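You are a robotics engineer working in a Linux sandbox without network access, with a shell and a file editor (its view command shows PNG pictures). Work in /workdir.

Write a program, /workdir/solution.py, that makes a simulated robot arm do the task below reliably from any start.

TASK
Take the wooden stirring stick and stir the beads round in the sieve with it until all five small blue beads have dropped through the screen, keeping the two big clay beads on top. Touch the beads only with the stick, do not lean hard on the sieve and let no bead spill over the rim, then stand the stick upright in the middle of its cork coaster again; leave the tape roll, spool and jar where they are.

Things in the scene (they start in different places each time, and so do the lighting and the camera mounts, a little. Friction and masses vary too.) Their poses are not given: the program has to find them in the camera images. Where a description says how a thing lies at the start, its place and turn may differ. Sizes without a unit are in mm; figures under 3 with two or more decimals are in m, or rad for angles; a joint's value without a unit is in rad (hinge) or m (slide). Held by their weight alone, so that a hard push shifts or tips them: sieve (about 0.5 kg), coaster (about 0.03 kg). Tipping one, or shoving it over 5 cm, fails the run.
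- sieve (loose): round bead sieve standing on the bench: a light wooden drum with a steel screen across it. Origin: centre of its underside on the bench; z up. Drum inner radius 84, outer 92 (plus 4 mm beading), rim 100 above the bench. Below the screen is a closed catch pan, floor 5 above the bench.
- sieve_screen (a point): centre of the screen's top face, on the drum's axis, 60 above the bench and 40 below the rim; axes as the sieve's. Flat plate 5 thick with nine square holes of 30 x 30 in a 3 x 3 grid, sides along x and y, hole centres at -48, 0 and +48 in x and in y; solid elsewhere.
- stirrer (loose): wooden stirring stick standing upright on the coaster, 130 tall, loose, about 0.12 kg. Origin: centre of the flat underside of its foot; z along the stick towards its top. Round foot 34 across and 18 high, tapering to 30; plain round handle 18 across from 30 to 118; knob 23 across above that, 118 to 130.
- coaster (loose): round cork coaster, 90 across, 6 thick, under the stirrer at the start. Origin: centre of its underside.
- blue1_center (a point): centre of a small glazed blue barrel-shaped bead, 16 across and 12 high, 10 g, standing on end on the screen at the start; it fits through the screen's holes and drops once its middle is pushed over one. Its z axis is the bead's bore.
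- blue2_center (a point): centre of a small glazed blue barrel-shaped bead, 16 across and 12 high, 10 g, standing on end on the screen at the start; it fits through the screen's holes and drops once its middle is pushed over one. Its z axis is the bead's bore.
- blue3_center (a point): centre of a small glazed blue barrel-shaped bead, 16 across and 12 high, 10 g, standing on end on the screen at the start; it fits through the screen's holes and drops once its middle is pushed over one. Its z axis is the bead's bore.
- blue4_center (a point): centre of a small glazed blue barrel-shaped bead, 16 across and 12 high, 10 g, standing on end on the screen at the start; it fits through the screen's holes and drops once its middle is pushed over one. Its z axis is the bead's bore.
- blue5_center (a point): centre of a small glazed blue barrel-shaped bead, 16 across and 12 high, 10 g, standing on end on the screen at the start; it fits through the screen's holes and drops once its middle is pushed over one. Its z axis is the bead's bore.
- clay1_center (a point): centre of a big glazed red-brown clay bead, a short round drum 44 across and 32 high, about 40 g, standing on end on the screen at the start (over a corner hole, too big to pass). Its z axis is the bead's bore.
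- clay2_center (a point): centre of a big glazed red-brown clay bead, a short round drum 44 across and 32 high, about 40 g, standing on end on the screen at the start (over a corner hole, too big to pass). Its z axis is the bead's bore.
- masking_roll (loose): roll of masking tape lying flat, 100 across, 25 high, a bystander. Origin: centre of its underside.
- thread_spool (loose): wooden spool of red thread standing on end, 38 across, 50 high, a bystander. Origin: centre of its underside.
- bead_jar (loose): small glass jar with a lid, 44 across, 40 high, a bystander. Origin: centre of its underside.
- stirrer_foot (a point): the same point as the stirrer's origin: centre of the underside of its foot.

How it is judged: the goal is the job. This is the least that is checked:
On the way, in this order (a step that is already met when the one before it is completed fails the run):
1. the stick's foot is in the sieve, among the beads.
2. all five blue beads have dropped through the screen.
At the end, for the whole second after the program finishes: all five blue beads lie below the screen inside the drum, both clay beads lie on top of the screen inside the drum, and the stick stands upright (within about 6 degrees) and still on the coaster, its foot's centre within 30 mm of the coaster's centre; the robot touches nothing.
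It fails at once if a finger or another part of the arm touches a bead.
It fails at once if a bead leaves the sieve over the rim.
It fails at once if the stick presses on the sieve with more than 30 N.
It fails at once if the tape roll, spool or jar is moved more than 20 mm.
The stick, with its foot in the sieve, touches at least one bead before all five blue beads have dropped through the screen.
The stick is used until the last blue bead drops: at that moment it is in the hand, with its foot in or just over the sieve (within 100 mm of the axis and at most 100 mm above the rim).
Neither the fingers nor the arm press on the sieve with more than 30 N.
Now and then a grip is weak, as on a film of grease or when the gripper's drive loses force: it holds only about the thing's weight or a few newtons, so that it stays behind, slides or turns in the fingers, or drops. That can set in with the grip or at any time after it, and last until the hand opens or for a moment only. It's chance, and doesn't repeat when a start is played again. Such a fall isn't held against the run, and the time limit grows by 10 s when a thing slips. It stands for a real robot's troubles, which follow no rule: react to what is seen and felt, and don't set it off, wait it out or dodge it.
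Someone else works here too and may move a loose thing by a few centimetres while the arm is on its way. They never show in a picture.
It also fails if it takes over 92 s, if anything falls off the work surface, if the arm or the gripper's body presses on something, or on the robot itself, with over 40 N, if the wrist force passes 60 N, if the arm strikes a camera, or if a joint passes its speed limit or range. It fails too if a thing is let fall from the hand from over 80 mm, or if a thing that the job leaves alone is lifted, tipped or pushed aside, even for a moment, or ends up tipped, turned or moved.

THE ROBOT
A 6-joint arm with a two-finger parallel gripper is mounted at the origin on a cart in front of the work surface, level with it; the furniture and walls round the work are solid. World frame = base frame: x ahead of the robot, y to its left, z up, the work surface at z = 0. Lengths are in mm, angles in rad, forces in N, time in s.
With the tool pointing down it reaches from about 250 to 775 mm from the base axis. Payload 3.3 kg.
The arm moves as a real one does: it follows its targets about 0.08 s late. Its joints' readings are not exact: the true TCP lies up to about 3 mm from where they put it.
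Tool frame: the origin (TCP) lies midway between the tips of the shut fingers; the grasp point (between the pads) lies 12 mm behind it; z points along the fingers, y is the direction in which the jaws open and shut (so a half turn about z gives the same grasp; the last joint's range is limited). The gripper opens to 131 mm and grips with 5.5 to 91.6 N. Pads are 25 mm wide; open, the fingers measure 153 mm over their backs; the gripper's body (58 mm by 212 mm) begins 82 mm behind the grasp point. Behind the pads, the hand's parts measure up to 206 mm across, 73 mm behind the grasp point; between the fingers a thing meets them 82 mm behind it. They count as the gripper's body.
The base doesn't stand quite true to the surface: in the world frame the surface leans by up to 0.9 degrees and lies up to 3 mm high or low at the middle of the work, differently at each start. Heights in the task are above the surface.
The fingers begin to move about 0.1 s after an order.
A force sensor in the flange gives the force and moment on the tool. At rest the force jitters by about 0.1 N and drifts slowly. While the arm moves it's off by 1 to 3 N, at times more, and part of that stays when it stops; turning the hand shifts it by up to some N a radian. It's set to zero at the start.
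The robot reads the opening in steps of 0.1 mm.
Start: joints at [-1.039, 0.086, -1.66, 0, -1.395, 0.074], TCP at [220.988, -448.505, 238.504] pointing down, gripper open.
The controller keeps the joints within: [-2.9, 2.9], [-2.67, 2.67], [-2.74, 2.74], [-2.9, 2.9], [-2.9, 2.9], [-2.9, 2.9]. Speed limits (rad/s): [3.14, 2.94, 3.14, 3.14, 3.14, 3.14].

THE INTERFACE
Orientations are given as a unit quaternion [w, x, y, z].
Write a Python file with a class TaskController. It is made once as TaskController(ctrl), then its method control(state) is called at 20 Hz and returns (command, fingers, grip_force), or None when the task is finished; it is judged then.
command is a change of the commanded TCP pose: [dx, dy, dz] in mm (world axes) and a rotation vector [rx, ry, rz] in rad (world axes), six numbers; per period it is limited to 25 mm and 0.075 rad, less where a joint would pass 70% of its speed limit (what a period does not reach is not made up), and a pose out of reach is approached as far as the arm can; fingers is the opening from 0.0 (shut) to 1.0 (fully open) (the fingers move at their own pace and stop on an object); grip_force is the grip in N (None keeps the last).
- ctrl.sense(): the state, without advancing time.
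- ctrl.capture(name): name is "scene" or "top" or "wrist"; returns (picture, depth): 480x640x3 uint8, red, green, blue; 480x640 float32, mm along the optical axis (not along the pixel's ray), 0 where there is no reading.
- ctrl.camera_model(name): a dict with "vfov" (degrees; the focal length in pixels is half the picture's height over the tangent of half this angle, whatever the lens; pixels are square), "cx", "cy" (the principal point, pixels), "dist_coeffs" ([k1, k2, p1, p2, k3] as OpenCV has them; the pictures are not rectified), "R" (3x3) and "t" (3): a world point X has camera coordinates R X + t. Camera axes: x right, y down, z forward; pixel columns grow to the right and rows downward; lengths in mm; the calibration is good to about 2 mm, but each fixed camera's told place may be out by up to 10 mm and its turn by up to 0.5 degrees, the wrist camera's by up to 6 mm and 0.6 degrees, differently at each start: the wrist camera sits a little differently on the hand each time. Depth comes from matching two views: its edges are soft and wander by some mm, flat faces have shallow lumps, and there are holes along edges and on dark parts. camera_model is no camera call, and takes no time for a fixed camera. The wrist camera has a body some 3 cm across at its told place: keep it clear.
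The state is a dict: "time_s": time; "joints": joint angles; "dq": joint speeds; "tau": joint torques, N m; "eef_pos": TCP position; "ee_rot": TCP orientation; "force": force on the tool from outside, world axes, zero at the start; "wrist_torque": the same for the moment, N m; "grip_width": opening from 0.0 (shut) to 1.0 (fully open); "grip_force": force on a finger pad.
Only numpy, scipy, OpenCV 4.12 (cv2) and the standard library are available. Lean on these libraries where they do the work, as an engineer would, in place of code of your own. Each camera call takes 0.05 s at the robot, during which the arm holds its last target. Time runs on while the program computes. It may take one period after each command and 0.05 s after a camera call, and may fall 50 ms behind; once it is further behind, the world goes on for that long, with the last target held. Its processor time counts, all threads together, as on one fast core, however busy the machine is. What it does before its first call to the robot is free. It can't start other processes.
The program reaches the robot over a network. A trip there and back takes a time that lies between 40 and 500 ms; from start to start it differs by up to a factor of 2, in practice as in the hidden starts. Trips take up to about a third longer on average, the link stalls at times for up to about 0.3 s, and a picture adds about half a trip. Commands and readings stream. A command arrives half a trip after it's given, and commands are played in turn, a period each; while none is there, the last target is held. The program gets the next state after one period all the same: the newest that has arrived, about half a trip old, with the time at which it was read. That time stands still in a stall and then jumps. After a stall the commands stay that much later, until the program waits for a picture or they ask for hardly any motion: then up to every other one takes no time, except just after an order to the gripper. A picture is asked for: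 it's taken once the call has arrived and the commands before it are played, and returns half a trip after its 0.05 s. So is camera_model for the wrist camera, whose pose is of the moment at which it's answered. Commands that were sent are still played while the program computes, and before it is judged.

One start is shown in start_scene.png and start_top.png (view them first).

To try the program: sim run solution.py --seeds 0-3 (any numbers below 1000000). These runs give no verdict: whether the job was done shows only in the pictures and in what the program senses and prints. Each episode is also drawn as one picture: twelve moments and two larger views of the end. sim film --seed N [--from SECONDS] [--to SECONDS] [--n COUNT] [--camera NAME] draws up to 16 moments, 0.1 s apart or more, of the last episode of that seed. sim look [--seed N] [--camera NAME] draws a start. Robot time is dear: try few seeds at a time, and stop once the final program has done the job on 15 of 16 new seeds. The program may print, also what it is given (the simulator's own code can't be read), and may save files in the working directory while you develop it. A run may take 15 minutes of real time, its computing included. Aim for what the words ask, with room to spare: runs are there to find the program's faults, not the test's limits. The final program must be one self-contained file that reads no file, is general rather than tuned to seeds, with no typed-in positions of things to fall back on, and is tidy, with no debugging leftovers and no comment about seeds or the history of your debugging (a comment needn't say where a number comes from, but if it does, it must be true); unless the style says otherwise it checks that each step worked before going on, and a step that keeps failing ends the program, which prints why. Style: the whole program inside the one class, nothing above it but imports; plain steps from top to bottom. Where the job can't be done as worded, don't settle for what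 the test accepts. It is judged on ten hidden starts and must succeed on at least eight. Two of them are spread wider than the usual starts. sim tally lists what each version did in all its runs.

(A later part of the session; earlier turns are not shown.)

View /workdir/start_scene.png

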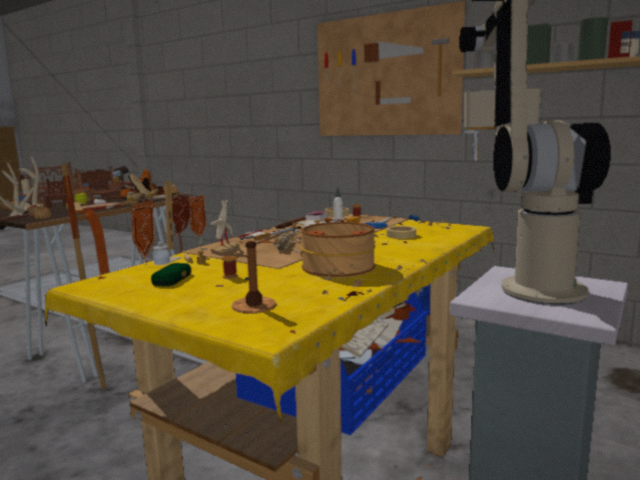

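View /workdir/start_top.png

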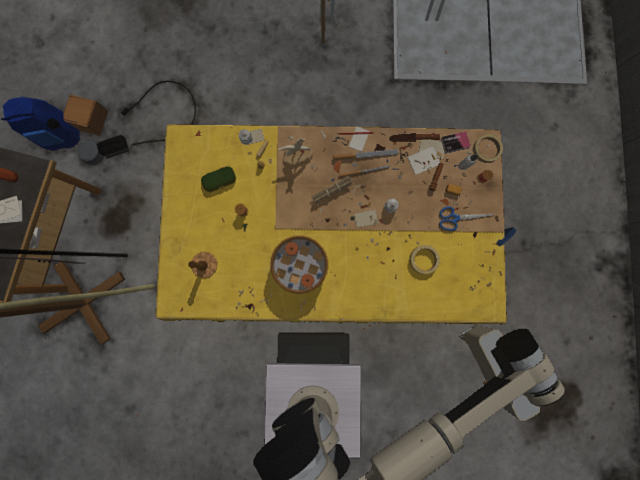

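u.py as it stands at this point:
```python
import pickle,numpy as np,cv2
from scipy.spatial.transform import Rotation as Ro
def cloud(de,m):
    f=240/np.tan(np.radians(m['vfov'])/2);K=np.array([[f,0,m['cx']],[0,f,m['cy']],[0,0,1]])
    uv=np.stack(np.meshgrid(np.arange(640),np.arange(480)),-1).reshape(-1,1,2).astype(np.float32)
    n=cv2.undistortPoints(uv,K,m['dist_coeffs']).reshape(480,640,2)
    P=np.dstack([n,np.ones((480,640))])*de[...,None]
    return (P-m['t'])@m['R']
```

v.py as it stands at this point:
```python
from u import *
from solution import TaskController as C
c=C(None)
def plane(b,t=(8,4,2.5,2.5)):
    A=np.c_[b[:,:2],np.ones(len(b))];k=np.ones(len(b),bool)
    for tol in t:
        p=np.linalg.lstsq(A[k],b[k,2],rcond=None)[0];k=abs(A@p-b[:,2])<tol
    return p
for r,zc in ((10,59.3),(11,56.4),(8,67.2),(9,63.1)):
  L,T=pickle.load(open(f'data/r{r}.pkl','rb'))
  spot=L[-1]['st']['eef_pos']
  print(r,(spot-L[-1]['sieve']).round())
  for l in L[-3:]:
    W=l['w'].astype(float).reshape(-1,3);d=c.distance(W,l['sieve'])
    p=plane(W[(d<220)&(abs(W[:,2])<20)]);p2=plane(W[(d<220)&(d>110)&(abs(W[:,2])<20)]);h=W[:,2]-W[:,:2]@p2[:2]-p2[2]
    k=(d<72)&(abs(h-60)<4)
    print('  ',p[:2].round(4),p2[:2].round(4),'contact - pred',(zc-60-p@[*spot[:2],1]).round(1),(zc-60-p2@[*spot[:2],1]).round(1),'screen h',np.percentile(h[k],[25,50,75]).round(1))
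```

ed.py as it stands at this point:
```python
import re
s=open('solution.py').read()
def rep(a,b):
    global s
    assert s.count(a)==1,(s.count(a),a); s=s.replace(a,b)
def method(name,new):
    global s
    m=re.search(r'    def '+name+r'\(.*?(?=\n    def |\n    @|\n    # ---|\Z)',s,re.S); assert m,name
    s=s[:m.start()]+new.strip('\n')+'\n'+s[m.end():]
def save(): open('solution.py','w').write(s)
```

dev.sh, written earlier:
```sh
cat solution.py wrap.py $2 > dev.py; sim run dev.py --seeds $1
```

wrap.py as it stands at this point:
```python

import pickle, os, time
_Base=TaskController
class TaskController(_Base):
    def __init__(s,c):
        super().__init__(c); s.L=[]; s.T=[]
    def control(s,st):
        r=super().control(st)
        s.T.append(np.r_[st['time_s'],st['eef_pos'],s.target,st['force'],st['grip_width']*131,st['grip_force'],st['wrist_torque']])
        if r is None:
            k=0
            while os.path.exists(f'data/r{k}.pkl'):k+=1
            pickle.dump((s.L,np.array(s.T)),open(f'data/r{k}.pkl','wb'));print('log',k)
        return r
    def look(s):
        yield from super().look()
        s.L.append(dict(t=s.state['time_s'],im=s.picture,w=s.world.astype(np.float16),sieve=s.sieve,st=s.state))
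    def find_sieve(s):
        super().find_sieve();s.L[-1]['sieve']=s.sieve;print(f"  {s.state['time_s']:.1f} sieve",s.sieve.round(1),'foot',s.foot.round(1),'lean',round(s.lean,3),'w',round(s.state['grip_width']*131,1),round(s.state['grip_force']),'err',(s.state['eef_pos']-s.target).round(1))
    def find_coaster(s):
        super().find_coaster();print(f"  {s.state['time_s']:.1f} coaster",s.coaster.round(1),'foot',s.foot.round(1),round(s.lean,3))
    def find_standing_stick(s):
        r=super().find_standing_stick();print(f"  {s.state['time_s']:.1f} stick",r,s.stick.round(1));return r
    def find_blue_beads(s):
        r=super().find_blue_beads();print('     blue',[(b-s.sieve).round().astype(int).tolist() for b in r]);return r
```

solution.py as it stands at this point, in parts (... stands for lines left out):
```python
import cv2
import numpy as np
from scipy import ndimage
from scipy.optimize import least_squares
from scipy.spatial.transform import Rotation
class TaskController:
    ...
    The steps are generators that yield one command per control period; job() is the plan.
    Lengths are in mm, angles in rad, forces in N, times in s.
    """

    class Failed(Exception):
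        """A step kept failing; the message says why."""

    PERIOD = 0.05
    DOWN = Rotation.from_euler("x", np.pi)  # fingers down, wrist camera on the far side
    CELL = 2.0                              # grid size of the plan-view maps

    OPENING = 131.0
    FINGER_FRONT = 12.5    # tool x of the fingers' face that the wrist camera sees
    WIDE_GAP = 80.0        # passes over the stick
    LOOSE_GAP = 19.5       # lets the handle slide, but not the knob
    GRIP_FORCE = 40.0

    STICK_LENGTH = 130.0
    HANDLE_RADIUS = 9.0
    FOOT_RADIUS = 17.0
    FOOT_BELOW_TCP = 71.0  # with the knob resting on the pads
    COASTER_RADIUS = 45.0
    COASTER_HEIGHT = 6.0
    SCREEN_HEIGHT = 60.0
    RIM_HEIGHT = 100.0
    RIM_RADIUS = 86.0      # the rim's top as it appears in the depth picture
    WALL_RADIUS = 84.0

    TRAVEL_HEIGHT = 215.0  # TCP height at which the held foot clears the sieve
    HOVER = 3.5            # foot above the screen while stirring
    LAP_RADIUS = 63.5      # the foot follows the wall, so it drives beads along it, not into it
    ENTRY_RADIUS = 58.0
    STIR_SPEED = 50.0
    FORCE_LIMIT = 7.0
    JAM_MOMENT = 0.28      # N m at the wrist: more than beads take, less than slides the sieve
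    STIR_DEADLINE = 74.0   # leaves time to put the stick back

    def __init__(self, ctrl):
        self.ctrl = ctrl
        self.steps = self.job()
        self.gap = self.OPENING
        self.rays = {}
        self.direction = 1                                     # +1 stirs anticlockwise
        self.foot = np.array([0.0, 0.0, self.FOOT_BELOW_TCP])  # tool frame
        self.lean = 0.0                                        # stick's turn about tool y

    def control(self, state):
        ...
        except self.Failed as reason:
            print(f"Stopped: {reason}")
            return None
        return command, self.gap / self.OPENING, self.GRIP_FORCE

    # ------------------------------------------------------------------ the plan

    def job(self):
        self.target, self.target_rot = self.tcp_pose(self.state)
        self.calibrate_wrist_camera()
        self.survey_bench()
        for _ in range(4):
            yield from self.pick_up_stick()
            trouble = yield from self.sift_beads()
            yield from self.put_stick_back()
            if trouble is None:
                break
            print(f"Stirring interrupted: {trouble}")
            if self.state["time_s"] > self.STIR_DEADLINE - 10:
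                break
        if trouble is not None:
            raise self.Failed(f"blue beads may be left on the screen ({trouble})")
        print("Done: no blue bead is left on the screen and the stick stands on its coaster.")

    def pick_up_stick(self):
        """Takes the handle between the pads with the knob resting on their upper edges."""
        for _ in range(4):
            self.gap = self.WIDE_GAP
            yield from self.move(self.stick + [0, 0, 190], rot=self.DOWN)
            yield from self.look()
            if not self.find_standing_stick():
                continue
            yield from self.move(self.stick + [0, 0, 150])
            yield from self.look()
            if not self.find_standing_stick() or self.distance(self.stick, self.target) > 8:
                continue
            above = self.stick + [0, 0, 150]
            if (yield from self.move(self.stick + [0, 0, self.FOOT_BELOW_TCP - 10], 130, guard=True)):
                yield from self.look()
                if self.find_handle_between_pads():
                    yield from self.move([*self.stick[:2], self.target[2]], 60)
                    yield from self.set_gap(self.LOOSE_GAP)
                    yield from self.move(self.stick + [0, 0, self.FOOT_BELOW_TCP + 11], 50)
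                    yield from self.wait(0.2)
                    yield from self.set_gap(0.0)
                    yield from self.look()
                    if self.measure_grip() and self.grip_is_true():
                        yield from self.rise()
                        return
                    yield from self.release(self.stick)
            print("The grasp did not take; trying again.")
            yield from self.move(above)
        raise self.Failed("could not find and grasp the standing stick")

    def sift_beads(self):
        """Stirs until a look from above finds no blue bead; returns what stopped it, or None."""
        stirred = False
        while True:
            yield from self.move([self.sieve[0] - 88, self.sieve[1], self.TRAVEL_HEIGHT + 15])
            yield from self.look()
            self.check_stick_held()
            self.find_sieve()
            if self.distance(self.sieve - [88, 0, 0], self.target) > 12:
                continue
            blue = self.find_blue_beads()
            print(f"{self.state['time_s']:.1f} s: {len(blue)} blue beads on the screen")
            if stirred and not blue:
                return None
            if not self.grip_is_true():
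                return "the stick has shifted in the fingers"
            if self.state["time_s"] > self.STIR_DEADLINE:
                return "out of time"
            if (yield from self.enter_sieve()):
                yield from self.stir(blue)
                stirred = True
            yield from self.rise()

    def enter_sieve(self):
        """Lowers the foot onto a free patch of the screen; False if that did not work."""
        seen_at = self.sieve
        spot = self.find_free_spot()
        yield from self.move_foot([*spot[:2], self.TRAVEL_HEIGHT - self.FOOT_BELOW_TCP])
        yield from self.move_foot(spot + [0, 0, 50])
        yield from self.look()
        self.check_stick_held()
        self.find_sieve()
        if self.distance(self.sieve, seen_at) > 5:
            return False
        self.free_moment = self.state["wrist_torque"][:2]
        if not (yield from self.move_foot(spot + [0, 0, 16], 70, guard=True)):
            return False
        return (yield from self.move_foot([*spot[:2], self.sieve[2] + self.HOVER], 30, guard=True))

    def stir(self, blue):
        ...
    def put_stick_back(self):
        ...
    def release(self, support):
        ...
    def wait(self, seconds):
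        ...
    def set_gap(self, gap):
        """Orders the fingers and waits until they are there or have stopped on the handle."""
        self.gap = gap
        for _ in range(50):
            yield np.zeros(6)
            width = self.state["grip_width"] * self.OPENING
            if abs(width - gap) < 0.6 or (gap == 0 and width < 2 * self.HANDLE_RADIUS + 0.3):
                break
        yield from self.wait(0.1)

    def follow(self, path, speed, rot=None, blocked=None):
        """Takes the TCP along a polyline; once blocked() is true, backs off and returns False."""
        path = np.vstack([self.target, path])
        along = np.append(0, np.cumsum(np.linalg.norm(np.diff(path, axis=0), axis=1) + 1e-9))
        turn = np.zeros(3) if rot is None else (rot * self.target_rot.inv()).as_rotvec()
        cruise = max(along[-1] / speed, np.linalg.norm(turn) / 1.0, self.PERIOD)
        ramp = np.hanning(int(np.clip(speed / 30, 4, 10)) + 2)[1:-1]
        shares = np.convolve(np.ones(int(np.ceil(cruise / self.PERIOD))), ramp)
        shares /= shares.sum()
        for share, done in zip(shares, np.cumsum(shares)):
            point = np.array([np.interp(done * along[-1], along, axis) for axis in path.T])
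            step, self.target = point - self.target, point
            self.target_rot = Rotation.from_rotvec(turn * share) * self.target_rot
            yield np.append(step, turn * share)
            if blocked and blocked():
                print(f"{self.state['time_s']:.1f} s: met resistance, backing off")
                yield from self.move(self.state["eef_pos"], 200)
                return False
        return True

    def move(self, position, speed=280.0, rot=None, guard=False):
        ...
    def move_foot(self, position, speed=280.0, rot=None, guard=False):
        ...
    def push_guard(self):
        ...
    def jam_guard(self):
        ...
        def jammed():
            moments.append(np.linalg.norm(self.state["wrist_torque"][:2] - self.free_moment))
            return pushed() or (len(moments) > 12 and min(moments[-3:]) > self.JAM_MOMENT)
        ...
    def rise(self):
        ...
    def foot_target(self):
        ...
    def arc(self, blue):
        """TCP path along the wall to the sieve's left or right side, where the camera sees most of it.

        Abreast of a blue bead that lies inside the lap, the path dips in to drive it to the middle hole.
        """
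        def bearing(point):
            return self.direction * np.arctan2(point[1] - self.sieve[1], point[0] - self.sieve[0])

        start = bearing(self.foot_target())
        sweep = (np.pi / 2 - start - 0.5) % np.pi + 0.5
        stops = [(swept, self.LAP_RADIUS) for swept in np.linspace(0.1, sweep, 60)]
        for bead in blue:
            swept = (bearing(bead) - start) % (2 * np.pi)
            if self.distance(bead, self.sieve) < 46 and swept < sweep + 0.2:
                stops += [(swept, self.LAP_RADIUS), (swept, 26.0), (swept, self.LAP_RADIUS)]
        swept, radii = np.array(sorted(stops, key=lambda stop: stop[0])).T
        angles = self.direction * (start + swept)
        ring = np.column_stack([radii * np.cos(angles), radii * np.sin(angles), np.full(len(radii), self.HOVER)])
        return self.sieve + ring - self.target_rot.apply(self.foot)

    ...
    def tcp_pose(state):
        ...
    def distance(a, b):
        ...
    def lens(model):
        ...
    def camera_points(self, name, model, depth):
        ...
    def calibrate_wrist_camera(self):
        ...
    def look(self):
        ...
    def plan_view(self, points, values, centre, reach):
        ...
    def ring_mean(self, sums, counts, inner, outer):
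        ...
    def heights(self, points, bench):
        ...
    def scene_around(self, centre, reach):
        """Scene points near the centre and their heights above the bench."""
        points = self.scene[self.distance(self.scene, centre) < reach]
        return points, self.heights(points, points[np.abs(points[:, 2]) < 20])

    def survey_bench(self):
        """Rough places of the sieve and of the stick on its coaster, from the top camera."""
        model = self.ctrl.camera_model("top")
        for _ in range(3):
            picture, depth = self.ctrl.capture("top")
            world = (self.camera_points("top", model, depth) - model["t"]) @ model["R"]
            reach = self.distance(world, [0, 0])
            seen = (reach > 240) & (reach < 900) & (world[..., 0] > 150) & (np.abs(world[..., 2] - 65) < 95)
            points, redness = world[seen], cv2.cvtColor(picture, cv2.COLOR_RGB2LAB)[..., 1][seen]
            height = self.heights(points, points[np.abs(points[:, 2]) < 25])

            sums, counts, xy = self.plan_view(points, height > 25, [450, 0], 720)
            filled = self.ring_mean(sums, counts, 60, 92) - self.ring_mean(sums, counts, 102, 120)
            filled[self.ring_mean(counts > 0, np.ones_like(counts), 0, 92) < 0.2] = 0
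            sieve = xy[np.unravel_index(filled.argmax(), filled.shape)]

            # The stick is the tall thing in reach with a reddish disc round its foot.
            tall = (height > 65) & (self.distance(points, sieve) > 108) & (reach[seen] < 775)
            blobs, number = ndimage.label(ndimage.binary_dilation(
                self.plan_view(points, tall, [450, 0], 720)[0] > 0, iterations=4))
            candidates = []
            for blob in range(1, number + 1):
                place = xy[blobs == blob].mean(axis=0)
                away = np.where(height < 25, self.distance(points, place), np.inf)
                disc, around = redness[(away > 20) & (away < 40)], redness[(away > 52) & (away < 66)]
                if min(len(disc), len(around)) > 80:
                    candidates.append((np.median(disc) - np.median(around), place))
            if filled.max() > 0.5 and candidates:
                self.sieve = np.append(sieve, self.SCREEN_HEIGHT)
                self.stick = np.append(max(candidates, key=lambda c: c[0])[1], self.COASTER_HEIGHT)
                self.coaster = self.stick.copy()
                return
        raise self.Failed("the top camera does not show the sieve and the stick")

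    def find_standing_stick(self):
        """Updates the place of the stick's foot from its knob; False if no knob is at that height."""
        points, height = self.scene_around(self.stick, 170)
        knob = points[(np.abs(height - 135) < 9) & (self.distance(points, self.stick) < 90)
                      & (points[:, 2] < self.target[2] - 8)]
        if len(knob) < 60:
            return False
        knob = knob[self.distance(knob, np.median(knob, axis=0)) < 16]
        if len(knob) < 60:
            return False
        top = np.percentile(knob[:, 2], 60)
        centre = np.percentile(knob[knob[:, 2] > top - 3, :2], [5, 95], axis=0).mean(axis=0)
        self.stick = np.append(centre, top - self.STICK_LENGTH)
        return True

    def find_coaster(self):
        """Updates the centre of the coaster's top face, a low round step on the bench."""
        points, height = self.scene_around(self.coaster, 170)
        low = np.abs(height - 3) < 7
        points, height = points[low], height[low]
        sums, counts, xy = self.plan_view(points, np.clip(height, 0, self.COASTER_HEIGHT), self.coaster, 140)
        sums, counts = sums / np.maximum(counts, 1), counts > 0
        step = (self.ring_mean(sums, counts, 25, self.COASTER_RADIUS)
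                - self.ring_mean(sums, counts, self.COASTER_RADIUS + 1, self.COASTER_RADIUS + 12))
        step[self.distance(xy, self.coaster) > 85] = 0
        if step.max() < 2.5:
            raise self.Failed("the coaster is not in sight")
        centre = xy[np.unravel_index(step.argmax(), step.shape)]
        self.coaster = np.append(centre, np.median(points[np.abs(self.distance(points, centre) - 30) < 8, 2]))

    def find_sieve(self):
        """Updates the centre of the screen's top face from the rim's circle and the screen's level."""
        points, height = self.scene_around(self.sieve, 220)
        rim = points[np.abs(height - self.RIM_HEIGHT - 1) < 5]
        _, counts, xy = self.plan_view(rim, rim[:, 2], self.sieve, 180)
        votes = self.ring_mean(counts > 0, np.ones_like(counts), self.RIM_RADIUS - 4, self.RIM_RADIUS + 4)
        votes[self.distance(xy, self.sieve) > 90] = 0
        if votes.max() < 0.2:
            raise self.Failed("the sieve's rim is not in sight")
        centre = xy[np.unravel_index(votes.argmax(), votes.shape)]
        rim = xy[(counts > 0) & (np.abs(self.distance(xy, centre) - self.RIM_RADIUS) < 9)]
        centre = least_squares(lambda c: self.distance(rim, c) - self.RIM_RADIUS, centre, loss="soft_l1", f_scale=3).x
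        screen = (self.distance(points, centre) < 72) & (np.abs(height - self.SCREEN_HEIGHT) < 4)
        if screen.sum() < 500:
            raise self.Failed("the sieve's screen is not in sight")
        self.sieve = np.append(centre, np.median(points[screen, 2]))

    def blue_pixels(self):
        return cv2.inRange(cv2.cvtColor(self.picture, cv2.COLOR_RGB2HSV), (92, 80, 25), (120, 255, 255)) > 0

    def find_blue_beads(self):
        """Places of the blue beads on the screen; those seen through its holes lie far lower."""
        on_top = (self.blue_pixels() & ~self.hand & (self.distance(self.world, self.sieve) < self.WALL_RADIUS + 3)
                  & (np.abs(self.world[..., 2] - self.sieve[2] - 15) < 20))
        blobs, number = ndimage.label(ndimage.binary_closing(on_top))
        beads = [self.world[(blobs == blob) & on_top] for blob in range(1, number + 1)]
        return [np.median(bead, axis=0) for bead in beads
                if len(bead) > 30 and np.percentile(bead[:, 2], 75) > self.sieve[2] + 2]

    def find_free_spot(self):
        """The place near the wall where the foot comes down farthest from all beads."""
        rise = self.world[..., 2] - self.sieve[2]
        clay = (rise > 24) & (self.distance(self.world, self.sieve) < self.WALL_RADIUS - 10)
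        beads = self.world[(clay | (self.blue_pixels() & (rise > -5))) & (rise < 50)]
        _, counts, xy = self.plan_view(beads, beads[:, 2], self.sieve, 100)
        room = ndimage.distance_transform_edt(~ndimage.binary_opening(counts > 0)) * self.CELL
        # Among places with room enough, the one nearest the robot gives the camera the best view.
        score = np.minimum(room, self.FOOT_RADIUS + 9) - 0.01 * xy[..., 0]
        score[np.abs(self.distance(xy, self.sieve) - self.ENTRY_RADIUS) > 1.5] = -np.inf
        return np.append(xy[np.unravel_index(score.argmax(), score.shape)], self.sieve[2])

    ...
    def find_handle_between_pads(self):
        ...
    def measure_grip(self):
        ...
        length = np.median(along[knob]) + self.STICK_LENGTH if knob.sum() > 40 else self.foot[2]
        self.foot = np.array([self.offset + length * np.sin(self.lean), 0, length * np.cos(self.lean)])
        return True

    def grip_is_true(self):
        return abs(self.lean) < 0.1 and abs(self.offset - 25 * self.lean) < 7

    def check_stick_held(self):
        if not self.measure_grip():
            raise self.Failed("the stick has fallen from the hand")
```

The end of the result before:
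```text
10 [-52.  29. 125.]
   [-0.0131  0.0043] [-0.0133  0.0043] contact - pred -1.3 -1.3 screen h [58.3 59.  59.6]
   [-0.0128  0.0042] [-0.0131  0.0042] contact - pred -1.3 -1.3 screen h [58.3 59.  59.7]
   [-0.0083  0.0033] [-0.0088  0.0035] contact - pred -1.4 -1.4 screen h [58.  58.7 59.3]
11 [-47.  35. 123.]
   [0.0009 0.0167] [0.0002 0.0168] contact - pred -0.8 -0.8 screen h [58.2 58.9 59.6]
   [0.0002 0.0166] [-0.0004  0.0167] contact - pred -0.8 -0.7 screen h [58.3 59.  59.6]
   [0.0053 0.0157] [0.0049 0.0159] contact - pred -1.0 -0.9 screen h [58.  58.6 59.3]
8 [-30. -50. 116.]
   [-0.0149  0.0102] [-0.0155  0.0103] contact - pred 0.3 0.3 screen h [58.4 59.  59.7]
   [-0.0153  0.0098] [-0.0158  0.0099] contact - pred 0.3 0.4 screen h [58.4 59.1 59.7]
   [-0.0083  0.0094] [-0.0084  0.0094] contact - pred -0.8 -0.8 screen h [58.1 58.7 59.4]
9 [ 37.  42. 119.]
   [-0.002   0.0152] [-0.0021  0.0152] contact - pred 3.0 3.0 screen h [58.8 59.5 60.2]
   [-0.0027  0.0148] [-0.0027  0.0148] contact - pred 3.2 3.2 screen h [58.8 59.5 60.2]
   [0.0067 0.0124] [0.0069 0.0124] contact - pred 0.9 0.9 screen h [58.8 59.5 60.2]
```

```bash
cd /workdir; cat > v.py <<'E'
from u import *
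from solution import TaskController as C
from scipy.optimize import least_squares
c=C(None);np.set_printoptions(suppress=True,linewidth=200)
for r in (1,0,4,6,5,7,3):
  L,T=pickle.load(open(f'data/r{r}.pkl','rb'));ref=None;print(r)
  for l in L[4:-3]:
    p=l['st']['eef_pos'];W=l['w'].astype(float).reshape(-1,3)
    c.scene=W[(W[...,2]<p[2]-5)&(c.distance(W,p)>24)]
    pts,h=c.scene_around(l['sieve'],220);d=c.distance(pts,l['sieve'])
    w=pts[(abs(h-80)<7)&(abs(d-83)<7)]
    f=least_squares(lambda x:c.distance(w,x[:2])-x[2],[*l['sieve'][:2],84],loss='cauchy',f_scale=1).x
    g=least_squares(lambda x:c.distance(w,x[:2])-84,l['sieve'][:2],loss='cauchy',f_scale=1).x
    if ref is None: ref=l['sieve'][:2]
    print('  ',(p[:2]-ref).round(),'rim',(l['sieve'][:2]-ref).round(1),'wall free',(f[:2]-ref).round(1),f[2].round(1),'wall84',(g-ref).round(1),len(w))
E
python3 v.py
```

```text
1
   [-90.  -2.] rim [0. 0.] wall free [ 0.1 -0.3] 83.3 wall84 [-0.3 -0.5] 2967
   [-50.  27.] rim [ 0.6 -0.6] wall free [ 0.1 -0.5] 83.3 wall84 [-0.2 -0.3] 3593
   [  1. -65.] rim [ 2.9 -0.3] wall free [1.4 0.3] 83.0 wall84 [ 1.  -0.9] 3205
   [ 4. 63.] rim [ 3.5 -0.4] wall free [ 2.  -0.4] 83.2 wall84 [1.7 0.4] 2752
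   [  5. -65.] rim [4.6 0.1] wall free [3.2 1.1] 82.6 wall84 [ 2.7 -0.3] 3310
   [-83.  -0.] rim [1.8 0.4] wall free [1.  0.4] 83.4 wall84 [0.7 0.4] 2387
0
   [-83.   0.] rim [0. 0.] wall free [-0.1  0.1] 83.3 wall84 [-0.4 -0.1] 2726
   [-47.  35.] rim [-0.1 -0.5] wall free [-0.6  0.1] 83.4 wall84 [-0.8  0.4] 3515
   [  0. -65.] rim [2.9 0.5] wall free [1.8 1.8] 82.6 wall84 [1.1 0.3] 3324
   [ 2. 64.] rim [2.4 0.1] wall free [0.4 0.3] 83.4 wall84 [0.2 0.9] 2679
   [  3. -64.] rim [4.4 0.6] wall free [3.9 2.6] 81.8 wall84 [3.1 0.2] 3183
   [-83.   1.] rim [ 1.2 -0.2] wall free [1.  0.2] 83.4 wall84 [0.8 0.1] 2402
4
   [-85.  -2.] rim [0. 0.] wall free [-0.7 -0.2] 83.4 wall84 [-1.  -0.1] 2821
   [-59.   1.] rim [0.6 0.5] wall free [-0.1  0.2] 83.6 wall84 [-0.2  0.3] 4227
   [  1. -63.] rim [3.5 1.3] wall free [2.3 1.8] 83.0 wall84 [1.9 0.6] 3110
   [ 4. 65.] rim [1.5 1. ] wall free [-0.3  0.9] 83.2 wall84 [-0.5  1.7] 2960
   [ -3. -63.] rim [3.4 1.2] wall free [2.2 2.2] 82.7 wall84 [1.7 0.9] 3511
   [-84.   2.] rim [ 0.3 -0. ] wall free [-0.3 -0.1] 83.3 wall84 [-0.5 -0.1] 2545
6
   [-76.   3.] rim [0. 0.] wall free [-0.1  0.1] 83.1 wall84 [-0.5  0.1] 2707
   [28. 49.] rim [0.8 0.1] wall free [-1.2 -0. ] 83.0 wall84 [-1.7  0.9] 1507
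   [ 0. 63.] rim [ 0.4 -0.1] wall free [-0.9 -0.4] 83.1 wall84 [-1.2  0.6] 3206
   [  1. -65.] rim [2.1 0.5] wall free [0.8 1.6] 82.4 wall84 [ 0.3 -0.1] 3475
   [ 5. 64.] rim [ 0.4 -0.3] wall free [-0.8 -0.7] 82.9 wall84 [-1.1  0.5] 2980
   [ -1. -65.] rim [2.1 0.7] wall free [0.8 1.6] 82.4 wall84 [ 0.3 -0.2] 3655
   [-85.   0.] rim [-0.2 -0.1] wall free [-0.6  0.1] 83.3 wall84 [-1.  -0.1] 2388
5
   [-87.   5.] rim [0. 0.] wall free [-0.6  0.1] 83.4 wall84 [-0.8  0.3] 2714
   [-16. -57.] rim [1.6 0. ] wall free [-0.1  0.3] 83.9 wall84 [-0.1  0.2] 3051
   [ 2. 63.] rim [ 1.7 -0.3] wall free [ 0.2 -0.9] 83.1 wall84 [-0.   0.1] 3017
   [  2. -64.] rim [ 2.7 -0. ] wall free [1.1 1.2] 82.8 wall84 [ 0.7 -0.1] 3211
   [ 2. 63.] rim [ 2.1 -0.3] wall free [ 0.6 -0.5] 83.1 wall84 [0.3 0.4] 2888
   [-85.  -1.] rim [1.  0.6] wall free [0.5 0.7] 83.4 wall84 [0.1 0.8] 2547
7
   [-93.  -1.] rim [0. 0.] wall free [ 0.4 -0.1] 83.9 wall84 [ 0.4 -0.1] 2815
   [ 24. -51.] rim [3.1 1.3] wall free [0.  1.6] 84.0 wall84 [-0.   1.5] 1810
   [ 2. 65.] rim [ 1.9 -0. ] wall free [ 0.3 -0.2] 83.3 wall84 [-0.1  0.5] 2621
   [  1. -64.] rim [3.5 2. ] wall free [1.4 1.9] 83.6 wall84 [1.3 1.4] 3152
   [ 3. 65.] rim [2.7 0.6] wall free [0.4 0.9] 83.9 wall84 [0.4 1. ] 3014
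   [-85.   0.] rim [1.4 0.5] wall free [1.1 0.3] 84.1 wall84 [1.2 0.3] 2296
3
   [-85.   1.] rim [0. 0.] wall free [-0.5  0. ] 83.5 wall84 [-0.8  0.2] 2899
   [-30. -50.] rim [1.  0.2] wall free [0.6 0.5] 83.8 wall84 [0.6 0.3] 3371
   [  3. -64.] rim [2.5 0.3] wall free [0.9 0.8] 83.1 wall84 [ 0.5 -0.2] 3178
   [ 67. -13.] rim [ 4.3 -0.3] wall free [ 9.2 -2. ] 83.6 wall84 [ 8.8 -2.2] 1396
   [  5. -64.] rim [ 3.9 -0. ] wall free [2.2 0.5] 83.1 wall84 [ 1.9 -0.6] 3307
   [-53. -22.] rim [-1.8 -0.1] wall free [-2.7  0. ] 83.7 wall84 [-2.8 -0.1] 5933
   [  0. -64.] rim [0.2 0.7] wall free [-1.7  1.1] 83.0 wall84 [-2.1  0. ] 3478
   [ 64. -13.] rim [ 1.4 -0.1] wall free [ 6.6 -1.9] 83.6 wall84 [ 6.1 -2.1] 1358
   [  2. -64.] rim [1.  0.2] wall free [-0.8  0.7] 83.1 wall84 [-1.2 -0.2] 3291
   [15. 63.] rim [ 0.3 -0.6] wall free [-1.6 -2.2] 82.0 wall84 [-2.1  0.1] 2919
   [ 66. -12.] rim [ 2.8 -0.3] wall free [11.1  0.1] 80.7 wall84 [ 7.7 -2. ] 1224
   [68.  4.] rim [ 4.2 -0.3] wall free [11.4  0.4] 82.0 wall84 [9.2 0.8] 1296
   [-83.  -1.] rim [ 1.1 -0.1] wall free [ 0.7 -0.3] 83.6 wall84 [ 0.5 -0.4] 2525
```

```bash
cd /workdir; rm data/r*.pkl; cat > e2.py <<'E'
from ed import *
rep('''    PERIOD = 0.05''','''    class Dropped(Exception):
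        """The stick is no longer in the hand."""

    PERIOD = 0.05''')
rep("GRIP_FORCE = 40.0","GRIP_FORCE = 15.0      # light, so that the handle slides rather than press hard on the sieve")
rep("    HOVER = 3.5            # foot above the screen while stirring\n","")
rep("LAP_RADIUS = 63.5","LAP_RADIUS = 64.0")
rep("STIR_DEADLINE = 74.0","STIR_DEADLINE = 69.0")
rep("    WALL_RADIUS = 84.0\n","    WALL_RADIUS = 84.0\n    CLAY_RADIUS = 22.0\n")
rep('''        self.direction = 1 ''','''        self.stirred = False
        self.hover = 4.0                                       # foot above the screen while stirring
        self.direction = 1 ''')
method('job','''
    def job(self):
        self.target, self.target_rot = self.tcp_pose(self.state)
        self.calibrate_wrist_camera()
        self.survey_bench()
        for _ in range(4):
            try:
                yield from self.pick_up_stick()
                trouble = yield from self.sift_beads()
                yield from self.put_stick_back()
            except self.Dropped:
                trouble = "the stick slipped out of the hand"
                yield from self.set_gap(self.WIDE_GAP)
                yield from self.rise()
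            if trouble is None:
                print("Done: no blue bead is left on the screen and the stick stands on its coaster.")
                return
            print(f"{self.state['time_s']:.1f} s: {trouble}")
            if self.state["time_s"] > self.STIR_DEADLINE:
                break
        raise self.Failed(trouble)
''')
method('sift_beads','''
    def sift_beads(self):
        """Stirs until a look from above finds no blue bead; returns what stopped it, or None."""
        for _ in range(8):
            yield from self.view_sieve()
            blue = self.find_blue_beads()
            print(f"{self.state['time_s']:.1f} s: {len(blue)} blue beads on the screen")
            if self.stirred and not blue:
                return None if self.count_clay_beads() >= 2 else "a clay bead is missing from the screen"
            if not self.grip_is_true():
                return "the stick has shifted in the fingers"
            if self.state["time_s"] > self.STIR_DEADLINE:
                break
            if (yield from self.enter_sieve()):
                yield from self.stir(blue)
                self.stirred = True
            yield from self.rise()
        return "blue beads are still on the screen after all tries"

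    def view_sieve(self):
        """Looks down the drum's axis, with the held stick clear of the view."""
        for _ in range(3):
            aimed_at = self.sieve
            yield from self.move([self.sieve[0] - 88, self.sieve[1], self.TRAVEL_HEIGHT + 15])
            yield from self.look()
            self.check_stick_held()
            self.find_sieve()
            if self.distance(self.sieve, aimed_at) < 15:
                return
        raise self.Failed("the sieve is never where it was last seen")
''')
rep('''        self.free_moment = self.state["wrist_torque"][:2]
''','''        self.free_force, self.free_moment = self.state["force"], self.state["wrist_torque"]
        spot[2] = self.screen_level(spot)
''')
rep("self.move_foot([*spot[:2], self.sieve[2] + self.HOVER], 30","self.move_foot(spot + [0, 0, self.hover], 30")
rep('''            yield from self.look()
            self.check_stick_held()
            self.find_sieve()
            if not self.grip_is_true():''','''            yield from self.look()
            if self.state["force"][2] - self.free_force[2] > 2.5:  # the foot rests on something
                self.hover = min(self.hover + 1, 7)
            self.check_stick_held()
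            self.find_sieve()
            if not self.grip_is_true():''')
rep('[:2] - self.free_moment))','[:2] - self.free_moment[:2]))')
rep('''        ring = np.column_stack([radii * np.cos(angles), radii * np.sin(angles), np.full(len(radii), self.HOVER)])
        return self.sieve + ring - self.target_rot.apply(self.foot)
''','''        ring = self.sieve[:2] + np.column_stack([radii * np.cos(angles), radii * np.sin(angles)])
        return np.column_stack([ring, self.screen_level(ring) + self.hover]) - self.target_rot.apply(self.foot)
''')
rep('''yield from self.move(self.state["eef_pos"], 200)''','''felt_at = self.state["eef_pos"]
                yield from self.move([*felt_at[:2], max(felt_at[2], self.target[2])], 200)''')
method('heights','''
    def fit_bench(self, points):
        """Fits the bench's plane to those of the points that lie near z = 0."""
        bench = points[np.abs(points[:, 2]) < 25]
        if len(bench) < 200:
            raise self.Failed("the bench is not in sight")
        bench = bench[::max(1, len(bench) // 3000)]
        design = np.column_stack([bench[:, :2], np.ones(len(bench))])
        flat = np.ones(len(bench), bool)
        for tolerance in (8, 4, 2.5, 2.5):
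            self.bench = np.linalg.lstsq(design[flat], bench[flat, 2], rcond=None)[0]
            flat = np.abs(design @ self.bench - bench[:, 2]) < tolerance

    def bench_level(self, points):
        return points[..., :2] @ self.bench[:2] + self.bench[2]

    def screen_level(self, points):
        return self.bench_level(points) + self.SCREEN_HEIGHT
''')
rep('''        return points, self.heights(points, points[np.abs(points[:, 2]) < 20])''','''        self.fit_bench(points)
        return points, points[:, 2] - self.bench_level(points)''')
rep('''            height = self.heights(points, points[np.abs(points[:, 2]) < 25])''','''            self.fit_bench(points)
            height = points[:, 2] - self.bench_level(points)''')
rep('''"""Updates the place of the stick's foot from its knob; False if no knob is at that height."""''','''"""Updates the place of the stick's foot from its knob; False if it isn't seen standing."""''')
rep('''        knob = points[(np.abs(height - 135) < 9) & (self.distance(points, self.stick) < 90)
                      & (points[:, 2] < self.target[2] - 8)]
''','''        tall = (height > self.STICK_LENGTH - 6) & (self.distance(points, self.stick) < 90)
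        tall &= points[:, 2] < self.target[2] - 8
        if tall.sum() < 60:
            return False
        knob = points[tall & (height > np.percentile(height[tall], 95) - 10)]
''')
rep('''        if len(knob) < 60:
            return False
        knob = knob[self''','''        knob = knob[self''')
method('find_sieve','''
    def find_sieve(self):
        """Updates the centre of the screen's top face: roughly from the rim, finely from the inner wall."""
        points, height = self.scene_around(self.sieve, 220)
        rim = points[np.abs(height - self.RIM_HEIGHT - 1) < 5]
        _, counts, xy = self.plan_view(rim, rim[:, 2], self.sieve, 180)
        votes = self.ring_mean(counts > 0, np.ones_like(counts), self.RIM_RADIUS - 4, self.RIM_RADIUS + 4)
        votes[self.distance(xy, self.sieve) > 90] = 0
        if votes.max() < 0.2:
            raise self.Failed("the sieve's rim is not in sight")
        centre = xy[np.unravel_index(votes.argmax(), votes.shape)]
        rim = xy[(counts > 0) & (np.abs(self.distance(xy, centre) - self.RIM_RADIUS) < 9)]
        centre = self.fit_circle(rim, self.RIM_RADIUS, centre)

        wall = points[(np.abs(height - 80) < 7) & (np.abs(self.distance(points, centre) - self.WALL_RADIUS) < 7), :2]
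        camera = (self.target + self.target_rot.apply(self.camera_pos))[:2]
        wall = wall[np.sum((wall - centre) * (wall - camera), axis=1) > 40 * self.WALL_RADIUS]  # faces the camera
        if len(wall) > 1200:
            centre = self.fit_circle(wall[::3], self.WALL_RADIUS, centre)
        self.sieve = np.append(centre, self.screen_level(centre))

    def fit_circle(self, points, radius, guess):
        return least_squares(lambda centre: self.distance(points, centre) - radius, guess, loss="soft_l1").x
''')
rep('''np.percentile(bead[:, 2], 75) > self.sieve[2] + 2]
''','''np.percentile(bead[:, 2], 75) > self.sieve[2] + 1]

    def clay_pixels(self):
        rise = self.world[..., 2] - self.sieve[2]
        return (rise > 22) & (rise < 50) & (self.distance(self.world, self.sieve) < self.WALL_RADIUS - 8)

    def count_clay_beads(self):
        clay = self.world[self.clay_pixels()]
        _, counts, _ = self.plan_view(clay, clay[:, 2], self.sieve, 100)
        return round(ndimage.binary_opening(counts > 0).sum() * self.CELL ** 2 / (np.pi * self.CLAY_RADIUS ** 2))
''')
rep('''        rise = self.world[..., 2] - self.sieve[2]
        clay = (rise > 24) & (self.distance(self.world, self.sieve) < self.WALL_RADIUS - 10)
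        beads = self.world[(clay | (self.blue_pixels() & (rise > -5))) & (rise < 50)]
''','''        beads = self.world[self.clay_pixels() | (self.blue_pixels() & (self.world[..., 2] > self.sieve[2] - 5))]
''')
method('check_stick_held','''
    def check_stick_held(self):
        """Measures the grip and notes where to look for the stick should it be left behind."""
        if not self.measure_grip():
            raise self.Dropped
        self.stick = np.append(self.foot_target()[:2], self.SCREEN_HEIGHT)
''')
save()
E
python3 e2.py
python3 - <<'E'
s=open('/workdir/wrap.py').read()
s=s.replace("print('log',k)","T=np.array(s.T);h=T[(T[:,10]<26)&(T[:,6]>110)];print('log',k,'hold: force',np.percentile(h[:,11],[0,50,100]).round(1) if len(h) else '','width',np.percentile(h[:,10],[0,50,100]).round(1) if len(h) else '')")
s+='''    def survey_bench(s):
        super().survey_bench();print('  top',s.sieve[:2].round(),s.stick[:2].round())
    def count_clay_beads(s):
        clay=s.world[s.clay_pixels()];_,counts,_=s.plan_view(clay,clay[:,2],s.sieve,100);print('  clay',round(ndimage.binary_opening(counts>0).sum()*4/1520,2));return super().count_clay_beads()
np.set_printoptions(suppress=True)
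'''
open('/workdir/wrap.py','w').write(s)
E
sh dev.sh 6,7,12-17 > o.txt; grep -v "blue \[" o.txt | grep -v -e drawn -e printed| sed 's/err .*//; s/peaks (.*)://' | cut -c1-130
```

```text
seed 6: ran (8.06 s, 0.33 s of it while the program computed)
   {'wrist_N': 3.85, 'joint_speed': 0.26}
      top [515.  37.] [469. 308.]
      4.2 stick False [469.2 308.4   6. ]
      5.0 stick False [469.2 308.4   6. ]
      5.9 stick False [469.2 308.4   6. ]
      6.7 stick False [469.2 308.4   6. ]
    Stopped: could not find and grasp the standing stick
    log 0 hold: force  width 
seed 7: ran (7.86 s, 0.2 s of it while the program computed)
   {'wrist_N': 3.76, 'joint_speed': 0.29}
      top [497.  77.] [363. 269.]
      4.0 stick False [363.5 268.5   6. ]
      4.8 stick False [363.5 268.5   6. ]
      5.7 stick False [363.5 268.5   6. ]
      6.5 stick False [363.5 268.5   6. ]
    Stopped: could not find and grasp the standing stick
    log 1 hold: force  width 
seed 12: ran (8.6 s, 0.46 s of it while the program computed)
   {'wrist_N': 3.77, 'joint_speed': 0.24}
      top [511. -35.] [526. 367.]
      4.6 stick False [525.5 367.1   6. ]
      5.5 stick False [525.5 367.1   6. ]
      6.4 stick False [525.5 367.1   6. ]
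      7.3 stick False [525.5 367.1   6. ]
    Stopped: could not find and grasp the standing stick
    log 2 hold: force  width 
seed 13: ran (8.5 s, 0.53 s of it while the program computed)
   {'wrist_N': 1.86, 'joint_speed': 0.24}
      top [501. -63.] [540. 361.]
      4.6 stick False [539.8 360.8   6. ]
      5.5 stick False [539.8 360.8   6. ]
      6.4 stick False [539.8 360.8   6. ]
      7.2 stick False [539.8 360.8   6. ]
    Stopped: could not find and grasp the standing stick
    log 3 hold: force  width 
seed 14: ran (6.44 s, 0.29 s of it while the program computed)
   {'wrist_N': 1.58, 'joint_speed': 0.2}
      top [489. 129.] [ 394. -342.]
      2.6 stick False [ 394.1 -342.     6. ]
      3.4 stick False [ 394.1 -342.     6. ]
      4.3 stick False [ 394.1 -342.     6. ]
      5.1 stick False [ 394.1 -342.     6. ]
    Stopped: could not find and grasp the standing stick
    log 4 hold: force  width 
seed 15: ran (8.37 s, 0.3 s of it while the program computed)
   {'wrist_N': 1.74, 'joint_speed': 0.23}
      top [503. -57.] [555. 315.]
      4.4 stick False [554.6 314.6   6. ]
      5.2 stick False [554.6 314.6   6. ]
      6.0 stick False [554.6 314.6   6. ]
      7.0 stick False [554.6 314.6   6. ]
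    Stopped: could not find and grasp the standing stick
    log 6 hold: force  width 
seed 16: ran (8.27 s, 0.29 s of it while the program computed)
   {'wrist_N': 2.61, 'joint_speed': 0.24}
      top [505.  43.] [607. 307.]
      4.4 stick False [606.5 306.7   6. ]
      5.3 stick False [606.5 306.7   6. ]
      6.1 stick False [606.5 306.7   6. ]
      7.0 stick False [606.5 306.7   6. ]
    Stopped: could not find and grasp the standing stick
    log 7 hold: force  width 
seed 17: ran (6.35 s, 0.32 s of it while the program computed)
   {'wrist_N': 1.62, 'joint_speed': 0.19}
      top [487. -39.] [ 481. -342.]
      2.5 stick False [ 481.5 -341.9    6. ]
      3.4 stick False [ 481.5 -341.9    6. ]
      4.2 stick False [ 481.5 -341.9    6. ]
      5.0 stick False [ 481.5 -341.9    6. ]
    Stopped: could not find and grasp the standing stick
    log 5 hold: force  width 
8 run
```

```bash
cd /workdir; cat > e3.py <<'E'
from ed import *
method('find_standing_stick','''
    def find_standing_stick(self):
        """Updates the place of the stick's foot from its knob; False if it isn't seen standing."""
        points, height = self.scene_around(self.stick, 170)
        nearby = (self.distance(points, self.stick) < 90) & (points[:, 2] < self.target[2] - 8)
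        supports = [self.COASTER_HEIGHT]
        if self.distance(self.stick, self.sieve) < self.RIM_RADIUS + 10:
            supports.insert(0, self.SCREEN_HEIGHT)
        for support in supports:
            knob = points[nearby & (np.abs(height - support - self.STICK_LENGTH + 2) < 9)]
            if len(knob) > 100:
                knob = knob[self.distance(knob, np.median(knob, axis=0)) < 16]
            if len(knob) > 100:
                top = np.percentile(knob[:, 2], 60)
                centre = np.percentile(knob[knob[:, 2] > top - 3, :2], [5, 95], axis=0).mean(axis=0)
                self.stick = np.append(centre, top - self.STICK_LENGTH)
                return True
        return False
''')
save()
E
python3 e3.py; cat > v.py <<'E'
from u import *
from solution import TaskController as C
c=C(None)
for r in range(8):
  L,T=pickle.load(open(f'data/r{r}.pkl','rb'));l=L[0];W=l['w'].astype(float).reshape(-1,3)
  c.target=l['st']['eef_pos'];c.scene=W[W[:,2]<c.target[2]+80];c.stick=c.target-[0,0,190];c.sieve=l['sieve']
  p,h=c.scene_around(c.stick,170)
  print(c.find_standing_stick(),c.stick.round(1),((abs(h-134)<9)&(c.distance(p,c.stick)<16)).sum(),((abs(h-134)<9)&(c.distance(p,c.stick)<90)).sum())
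E
python3 v.py; rm data/r*.pkl
cat > f.sh <<'E'
grep -v "blue \[" o.txt | grep -v -e drawn -e printed| sed 's/err .*//; s/peaks (.*)://' | cut -c1-130
E
sh dev.sh 6-7 > o.txt; sh f.sh
```

```text
True [466.6 308.3  13.5] 555 569
True [362.1 261.4   8. ] 548 550
True [527.  354.1   7.8] 625 633
True [531.5 347.2  10.5] 649 662
True [ 390.9 -345.2    6.4] 663 664
True [ 493.8 -347.1    5.8] 697 705
True [551.8 303.6  11.1] 665 674
True [607.5 309.1   8.5] 660 677
seed 6: ran (43.03 s, 0.83 s of it while the program computed)
   {'wrist_N': 4.11, 'joint_speed': 0.26}
      top [515.  37.] [469. 308.]
      4.2 stick True [466.6 308.3  13.5]
      5.1 stick True [466.2 308.3  13.7]
      11.3 sieve [511.5  37.1  67. ] foot [-1.4  0.  67.1] lean -0.027 w 18.1 13 
    11.3 s: 5 blue beads on the screen
      13.0 sieve [513.   37.3  68.2] foot [-1.3  0.  67.1] lean -0.026 w 18.1 13 
      15.7 sieve [513.2  36.8  68.5] foot [-2.2  0.  67.1] lean -0.037 w 18.1 13 
      21.9 sieve [512.3  37.3  67.8] foot [-4.4  0.  66.2] lean -0.051 w 17.6 16 
      26.6 sieve [513.2  36.8  68.5] foot [-3.7  0.  65.9] lean -0.044 w 17.6 16 
      31.2 sieve [512.   37.5  67.8] foot [-3.9  0.  66. ] lean -0.049 w 17.6 16 
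      33.4 sieve [511.6  37.5  66.5] foot [-4.1  0.  65.9] lean -0.048 w 17.6 16 
    33.4 s: 0 blue beads on the screen
      clay 1.72
      35.3 coaster [464.2 305.4  14.1] foot [-3.8  0.  66. ] -0.047
      37.2 coaster [463.2 304.4  14.1] foot [-3.6  0.  66.1] -0.044
      41.6 stick True [465.6 306.6  13.7]
      41.6 coaster [462.2 305.4  14. ] foot [-3.6  0.  66.1] -0.044
    41.6 s: the stick stands 4 mm from the coaster's centre
    Done: no blue bead is left on the screen and the stick stands on its coaster.
    log 0 hold: force [12.8 15.6 16.1] width [17.6 17.6 18.1]
seed 7: ran (43.13 s, 0.75 s of it while the program computed)
   {'wrist_N': 3.88, 'joint_speed': 0.29}
      top [497.  77.] [363. 269.]
      4.1 stick True [362.  261.9   7.8]
      5.0 stick True [363.2 261.6   8. ]
      11.1 sieve [490.2  77.   59.6] foot [-0.7  0.  71.1] lean -0.022 w 18.1 13 
    11.1 s: 5 blue beads on the screen
      13.2 sieve [492.4  76.1  61.4] foot [-0.2  0.  71. ] lean -0.015 w 18.1 13 
      16.0 sieve [490.   75.7  61.5] foot [ 0.   0.  71.1] lean -0.014 w 18.1 13 
      22.2 sieve [490.5  77.9  61.5] foot [ 0.4  0.  70.3] lean -0.01 w 17.6 16 
      26.9 sieve [490.3  75.8  61.6] foot [ 0.3  0.  70.2] lean -0.012 w 17.6 16 
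      31.6 sieve [490.5  78.2  61.5] foot [ 0.2  0.  70.1] lean -0.013 w 17.6 16 
      33.8 sieve [489.8  77.2  59. ] foot [ 0.6  0.  70.2] lean -0.009 w 17.6 16 
    33.8 s: 0 blue beads on the screen
      clay 1.71
      35.4 coaster [362.5 263.5   6.9] foot [ 0.4  0.  70.3] -0.011
      37.3 coaster [363.5 264.5   8.3] foot [ 0.2  0.  70.1] -0.011
      41.8 stick True [365.7 263.8   7.6]
      41.8 coaster [362.5 263.5   7.5] foot [ 0.2  0.  70.1] -0.011
    41.8 s: the stick stands 3 mm from the coaster's centre
    Done: no blue bead is left on the screen and the stick stands on its coaster.
    log 1 hold: force [12.7 15.8 16. ] width [17.6 17.6 18.1]
2 run
```

```bash
cd /workdir; cat > e4.py <<'E'
from ed import *
rep("GRIP_FORCE = 15.0      # light, so that the handle slides rather than press hard on the sieve","GRIP_FORCE = 20.0")
rep("2 * self.HANDLE_RADIUS + 0.3","2 * self.HANDLE_RADIUS + 0.7")
rep("self.count_clay_beads() >= 2","self.both_clay_beads_seen()")
method('count_clay_beads','''
    def both_clay_beads_seen(self):
        """True if what stands tall on the screen covers clearly more than one clay bead does."""
        clay = self.world[self.clay_pixels()]
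        _, counts, _ = self.plan_view(clay, clay[:, 2], self.sieve, 100)
        return ndimage.binary_opening(counts > 0).sum() * self.CELL ** 2 > 1.25 * np.pi * self.CLAY_RADIUS ** 2
''')
save()
E
python3 e4.py; sed -i 's/count_clay_beads/both_clay_beads_seen/g' wrap.py; rm data/r*.pkl
cat > fa.py <<'E'
_B2=TaskController
class TaskController(_B2):
    t0=None;over=False
    def stir(s,b):
        if s.t0 is None:s.t0=s.state['time_s']
        yield from super().stir(b)
    def control(s,st):
        r=super().control(st)
        if r and s.t0 and st['time_s']>s.t0+3 and not s.over:
            if s.gap>0:s.over=True
            else:r=(r[0],GAP/131,r[2])
        return r
    def survey_bench(s):
        super().survey_bench();s.sieve=s.sieve+[30,-35,0];s.stick=s.stick+[-35,30,0];s.coaster=s.coaster+[35,30,0]
E
(cat fa.py; echo GAP=18.6) > fa1.py; (cat fa.py; echo GAP=24.) > fa2.py
sh dev.sh 12-13 fa1.py > o.txt; sh f.sh; sh dev.sh 14-15 fa2.py > o.txt; sh f.sh
```

```text
seed 12: ran (37.75 s, 0.67 s of it while the program computed)
   {'wrist_N': 3.76, 'joint_speed': 0.26}
      top [511. -35.] [526. 367.]
      4.5 stick True [526.2 353.4   7.1]
      5.5 stick True [527.7 353.4   7.8]
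      12.4 sieve [509.8 -37.8  66.1] foot [ 1.1  0.  67.7] lean 0.011 w 17.9 17 
      13.5 sieve [508.7 -37.8  65. ] foot [ 0.4  0.  67.8] lean 0.003 w 17.9 17 
    13.5 s: 5 blue beads on the screen
      15.0 sieve [509.3 -37.9  65.5] foot [ 0.3  0.  67.8] lean 0.0 w 17.9 17 
      18.8 sieve [510.9 -38.   66.5] foot [-0.3  0.  67.5] lean -0.007 w 17.6 21 
      24.9 sieve [508.7 -37.7  65.4] foot [20.   0.  65.8] lean 0.163 w 18.6 1 
      27.2 sieve [508.7 -37.5  64.6] foot [23.1  0.  65.4] lean 0.186 w 18.6 1 
    27.2 s: 0 blue beads on the screen
      clay 1.73
      29.8 coaster [529.5 348.1   7.7] foot [-4.3  0.  67.1] -0.025
      31.7 coaster [530.5 347.1   8.5] foot [-3.2  0.  67.1] -0.019
      36.3 stick True [531.2 351.1   7.8]
      36.3 coaster [531.5 348.1   8.6] foot [-3.2  0.  67.1] -0.019
    36.3 s: the stick stands 3 mm from the coaster's centre
    Done: no blue bead is left on the screen and the stick stands on its coaster.
    log 1 hold: force [ 0.5  1.1 21.2] width [17.6 18.6 18.6]
seed 13: ran (38.11 s, 0.42 s of it while the program computed)
   {'wrist_N': 3.95, 'joint_speed': 0.25}
      top [501. -63.] [540. 361.]
      4.4 stick True [529.9 347.6  10.8]
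      5.4 stick True [531.  346.9  10.2]
      12.5 sieve [494.  -65.2  64.8] foot [-1.1  0.  68.6] lean -0.026 w 17.9 17 
      13.4 sieve [493.6 -65.1  63.9] foot [-1.2  0.  68.7] lean -0.027 w 17.9 17 
    13.4 s: 5 blue beads on the screen
      15.1 sieve [493.  -64.6  64.7] foot [-0.8  0.  68.6] lean -0.022 w 17.9 17 
      19.5 sieve [494.2 -64.9  64.4] foot [-0.2  0.  68. ] lean -0.014 w 17.6 21 
      25.8 sieve [493.  -63.8  64.7] foot [18.5  0.  66.9] lean 0.141 w 18.6 1 
      28.0 sieve [493.6 -65.   64.3] foot [ 4.3  0.  68. ] lean 0.023 w 18.6 1 
    28.0 s: 0 blue beads on the screen
      clay 1.69
      30.5 coaster [531.8 339.8  12.1] foot [-0.6  0.  68.1] -0.019
      32.4 coaster [530.8 340.8  10.9] foot [-3.4  0.  68. ] -0.04
      36.7 stick True [536.5 341.8  10.4]
      36.7 coaster [531.8 339.8  11.1] foot [-3.4  0.  68. ] -0.04
    36.7 s: the stick stands 5 mm from the coaster's centre
    Done: no blue bead is left on the screen and the stick stands on its coaster.
    log 0 hold: force [ 0.6  1.2 21.2] width [17.6 18.6 18.6]
2 run
seed 14: ran (62.26 s, 1.08 s of it while the program computed)
   {'wrist_N': 3.33, 'joint_speed': 0.22}
      top [489. 129.] [ 394. -342.]
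      2.4 stick True [ 389.9 -345.     6.1]
      3.5 stick True [ 391.2 -346.8    7.4]
      10.5 sieve [484.2 122.6  59.6] foot [ 2.7  0.  70.6] lean 0.019 w 17.9 17 
      11.5 sieve [483.4 122.3  59.1] foot [ 2.   0.  70.6] lean 0.008 w 17.9 17 
    11.5 s: 5 blue beads on the screen
      13.1 sieve [483.3 122.1  59.3] foot [ 1.2  0.  70.7] lean -0.002 w 17.9 17 
      17.7 sieve [484.2 122.3  60.3] foot [ 1.6  0.  70.2] lean 0.004 w 20.1 0 
    25.4 s: the stick slipped out of the hand
      26.7 stick True [486.1  60.   58.6]
      27.7 stick True [485.8  59.1  58.8]
      33.3 sieve [483.4 122.4  58.9] foot [-0.7  0.  70.6] lean -0.015 w 17.9 17 
    33.3 s: 4 blue beads on the screen
      34.9 sieve [483.3 121.9  59.5] foot [-0.9  0.  70.6] lean -0.018 w 17.9 17 
      38.7 sieve [484.3 122.3  60.3] foot [-1.4  0.  70.6] lean -0.023 w 17.9 17 
      45.0 sieve [482.7 122.6  59.5] foot [-0.5  0.  69.8] lean -0.013 w 17.6 21 
      49.7 sieve [484.7 122.4  60.3] foot [-0.7  0.  69.8] lean -0.014 w 17.6 21 
      52.0 sieve [483.6 122.4  58.9] foot [-0.9  0.  69.8] lean -0.017 w 17.6 21 
    52.0 s: 0 blue beads on the screen
      clay 1.77
      54.5 coaster [ 384.1 -345.     6.8] foot [ 0.2  0.  69.8] -0.007
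      56.4 coaster [ 383.1 -346.     7.2] foot [-0.8  0.  69.7] -0.014
      60.9 stick True [ 387.  -344.     6.4]
      60.9 coaster [ 384.1 -343.     6.9] foot [-0.8  0.  69.7] -0.014
    60.9 s: the stick stands 3 mm from the coaster's centre
    Done: no blue bead is left on the screen and the stick stands on its coaster.
    log 2 hold: force [ 0.  16.9 21.2] width [17.6 17.9 24. ]
seed 15: ran (63.25 s, 0.78 s of it while the program computed)
   {'wrist_N': 4.56, 'joint_speed': 0.25}
      top [503. -57.] [555. 315.]
      4.3 stick True [550.8 303.7  10.8]
      5.4 stick True [552.3 303.6  11. ]
      12.8 sieve [498.  -60.1  62.3] foot [ 0.3  0.  67.3] lean -0.005 w 17.9 17 
      13.7 sieve [497.1 -60.1  60.5] foot [ 0.8  0.  67.4] lean -0.0 w 17.9 17 
    13.7 s: 5 blue beads on the screen
      15.3 sieve [498.2 -60.2  61.5] foot [ 0.5  0.  67.4] lean -0.005 w 17.9 17 
      19.0 sieve [499.8 -60.7  62.9] foot [ 0.5  0.  67. ] lean -0.003 w 17.7 21 
    26.5 s: the stick slipped out of the hand
      27.8 stick True [522.5 -73.1  60.1]
      28.9 stick True [523.5 -72.9  60.1]
      34.5 sieve [497.1 -59.6  60.3] foot [ 1.1  0.  67.2] lean -0.007 w 17.9 17 
    34.5 s: 3 blue beads on the screen
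      36.1 sieve [498.2 -60.3  61.5] foot [ 0.8  0.  67.4] lean -0.015 w 17.9 17 
      40.0 sieve [500.  -60.9  62.9] foot [ 0.6  0.  67.4] lean -0.015 w 17.9 17 
      46.2 sieve [498.6 -59.4  61.8] foot [ 1.   0.  66.7] lean -0.01 w 17.6 21 
      50.9 sieve [499.9 -60.7  62.9] foot [ 0.7  0.  66.6] lean -0.014 w 17.6 21 
      53.1 sieve [497.4 -60.   60.6] foot [ 0.6  0.  66.7] lean -0.016 w 17.6 21 
    53.1 s: 0 blue beads on the screen
      clay 1.7
      55.5 coaster [544.6 313.6  12.5] foot [ 1.2  0.  66.7] -0.01
      57.4 coaster [545.6 312.6  11.7] foot [ 1.2  0.  66.6] -0.007
      61.9 stick True [547.3 313.3  11.2]
      61.9 coaster [544.6 313.6  12. ] foot [ 1.2  0.  66.6] -0.007
    61.9 s: the stick stands 3 mm from the coaster's centre
    Done: no blue bead is left on the screen and the stick stands on its coaster.
    log 3 hold: force [ 0.  17.2 21.4] width [17.6 17.9 25.5]
2 run
```

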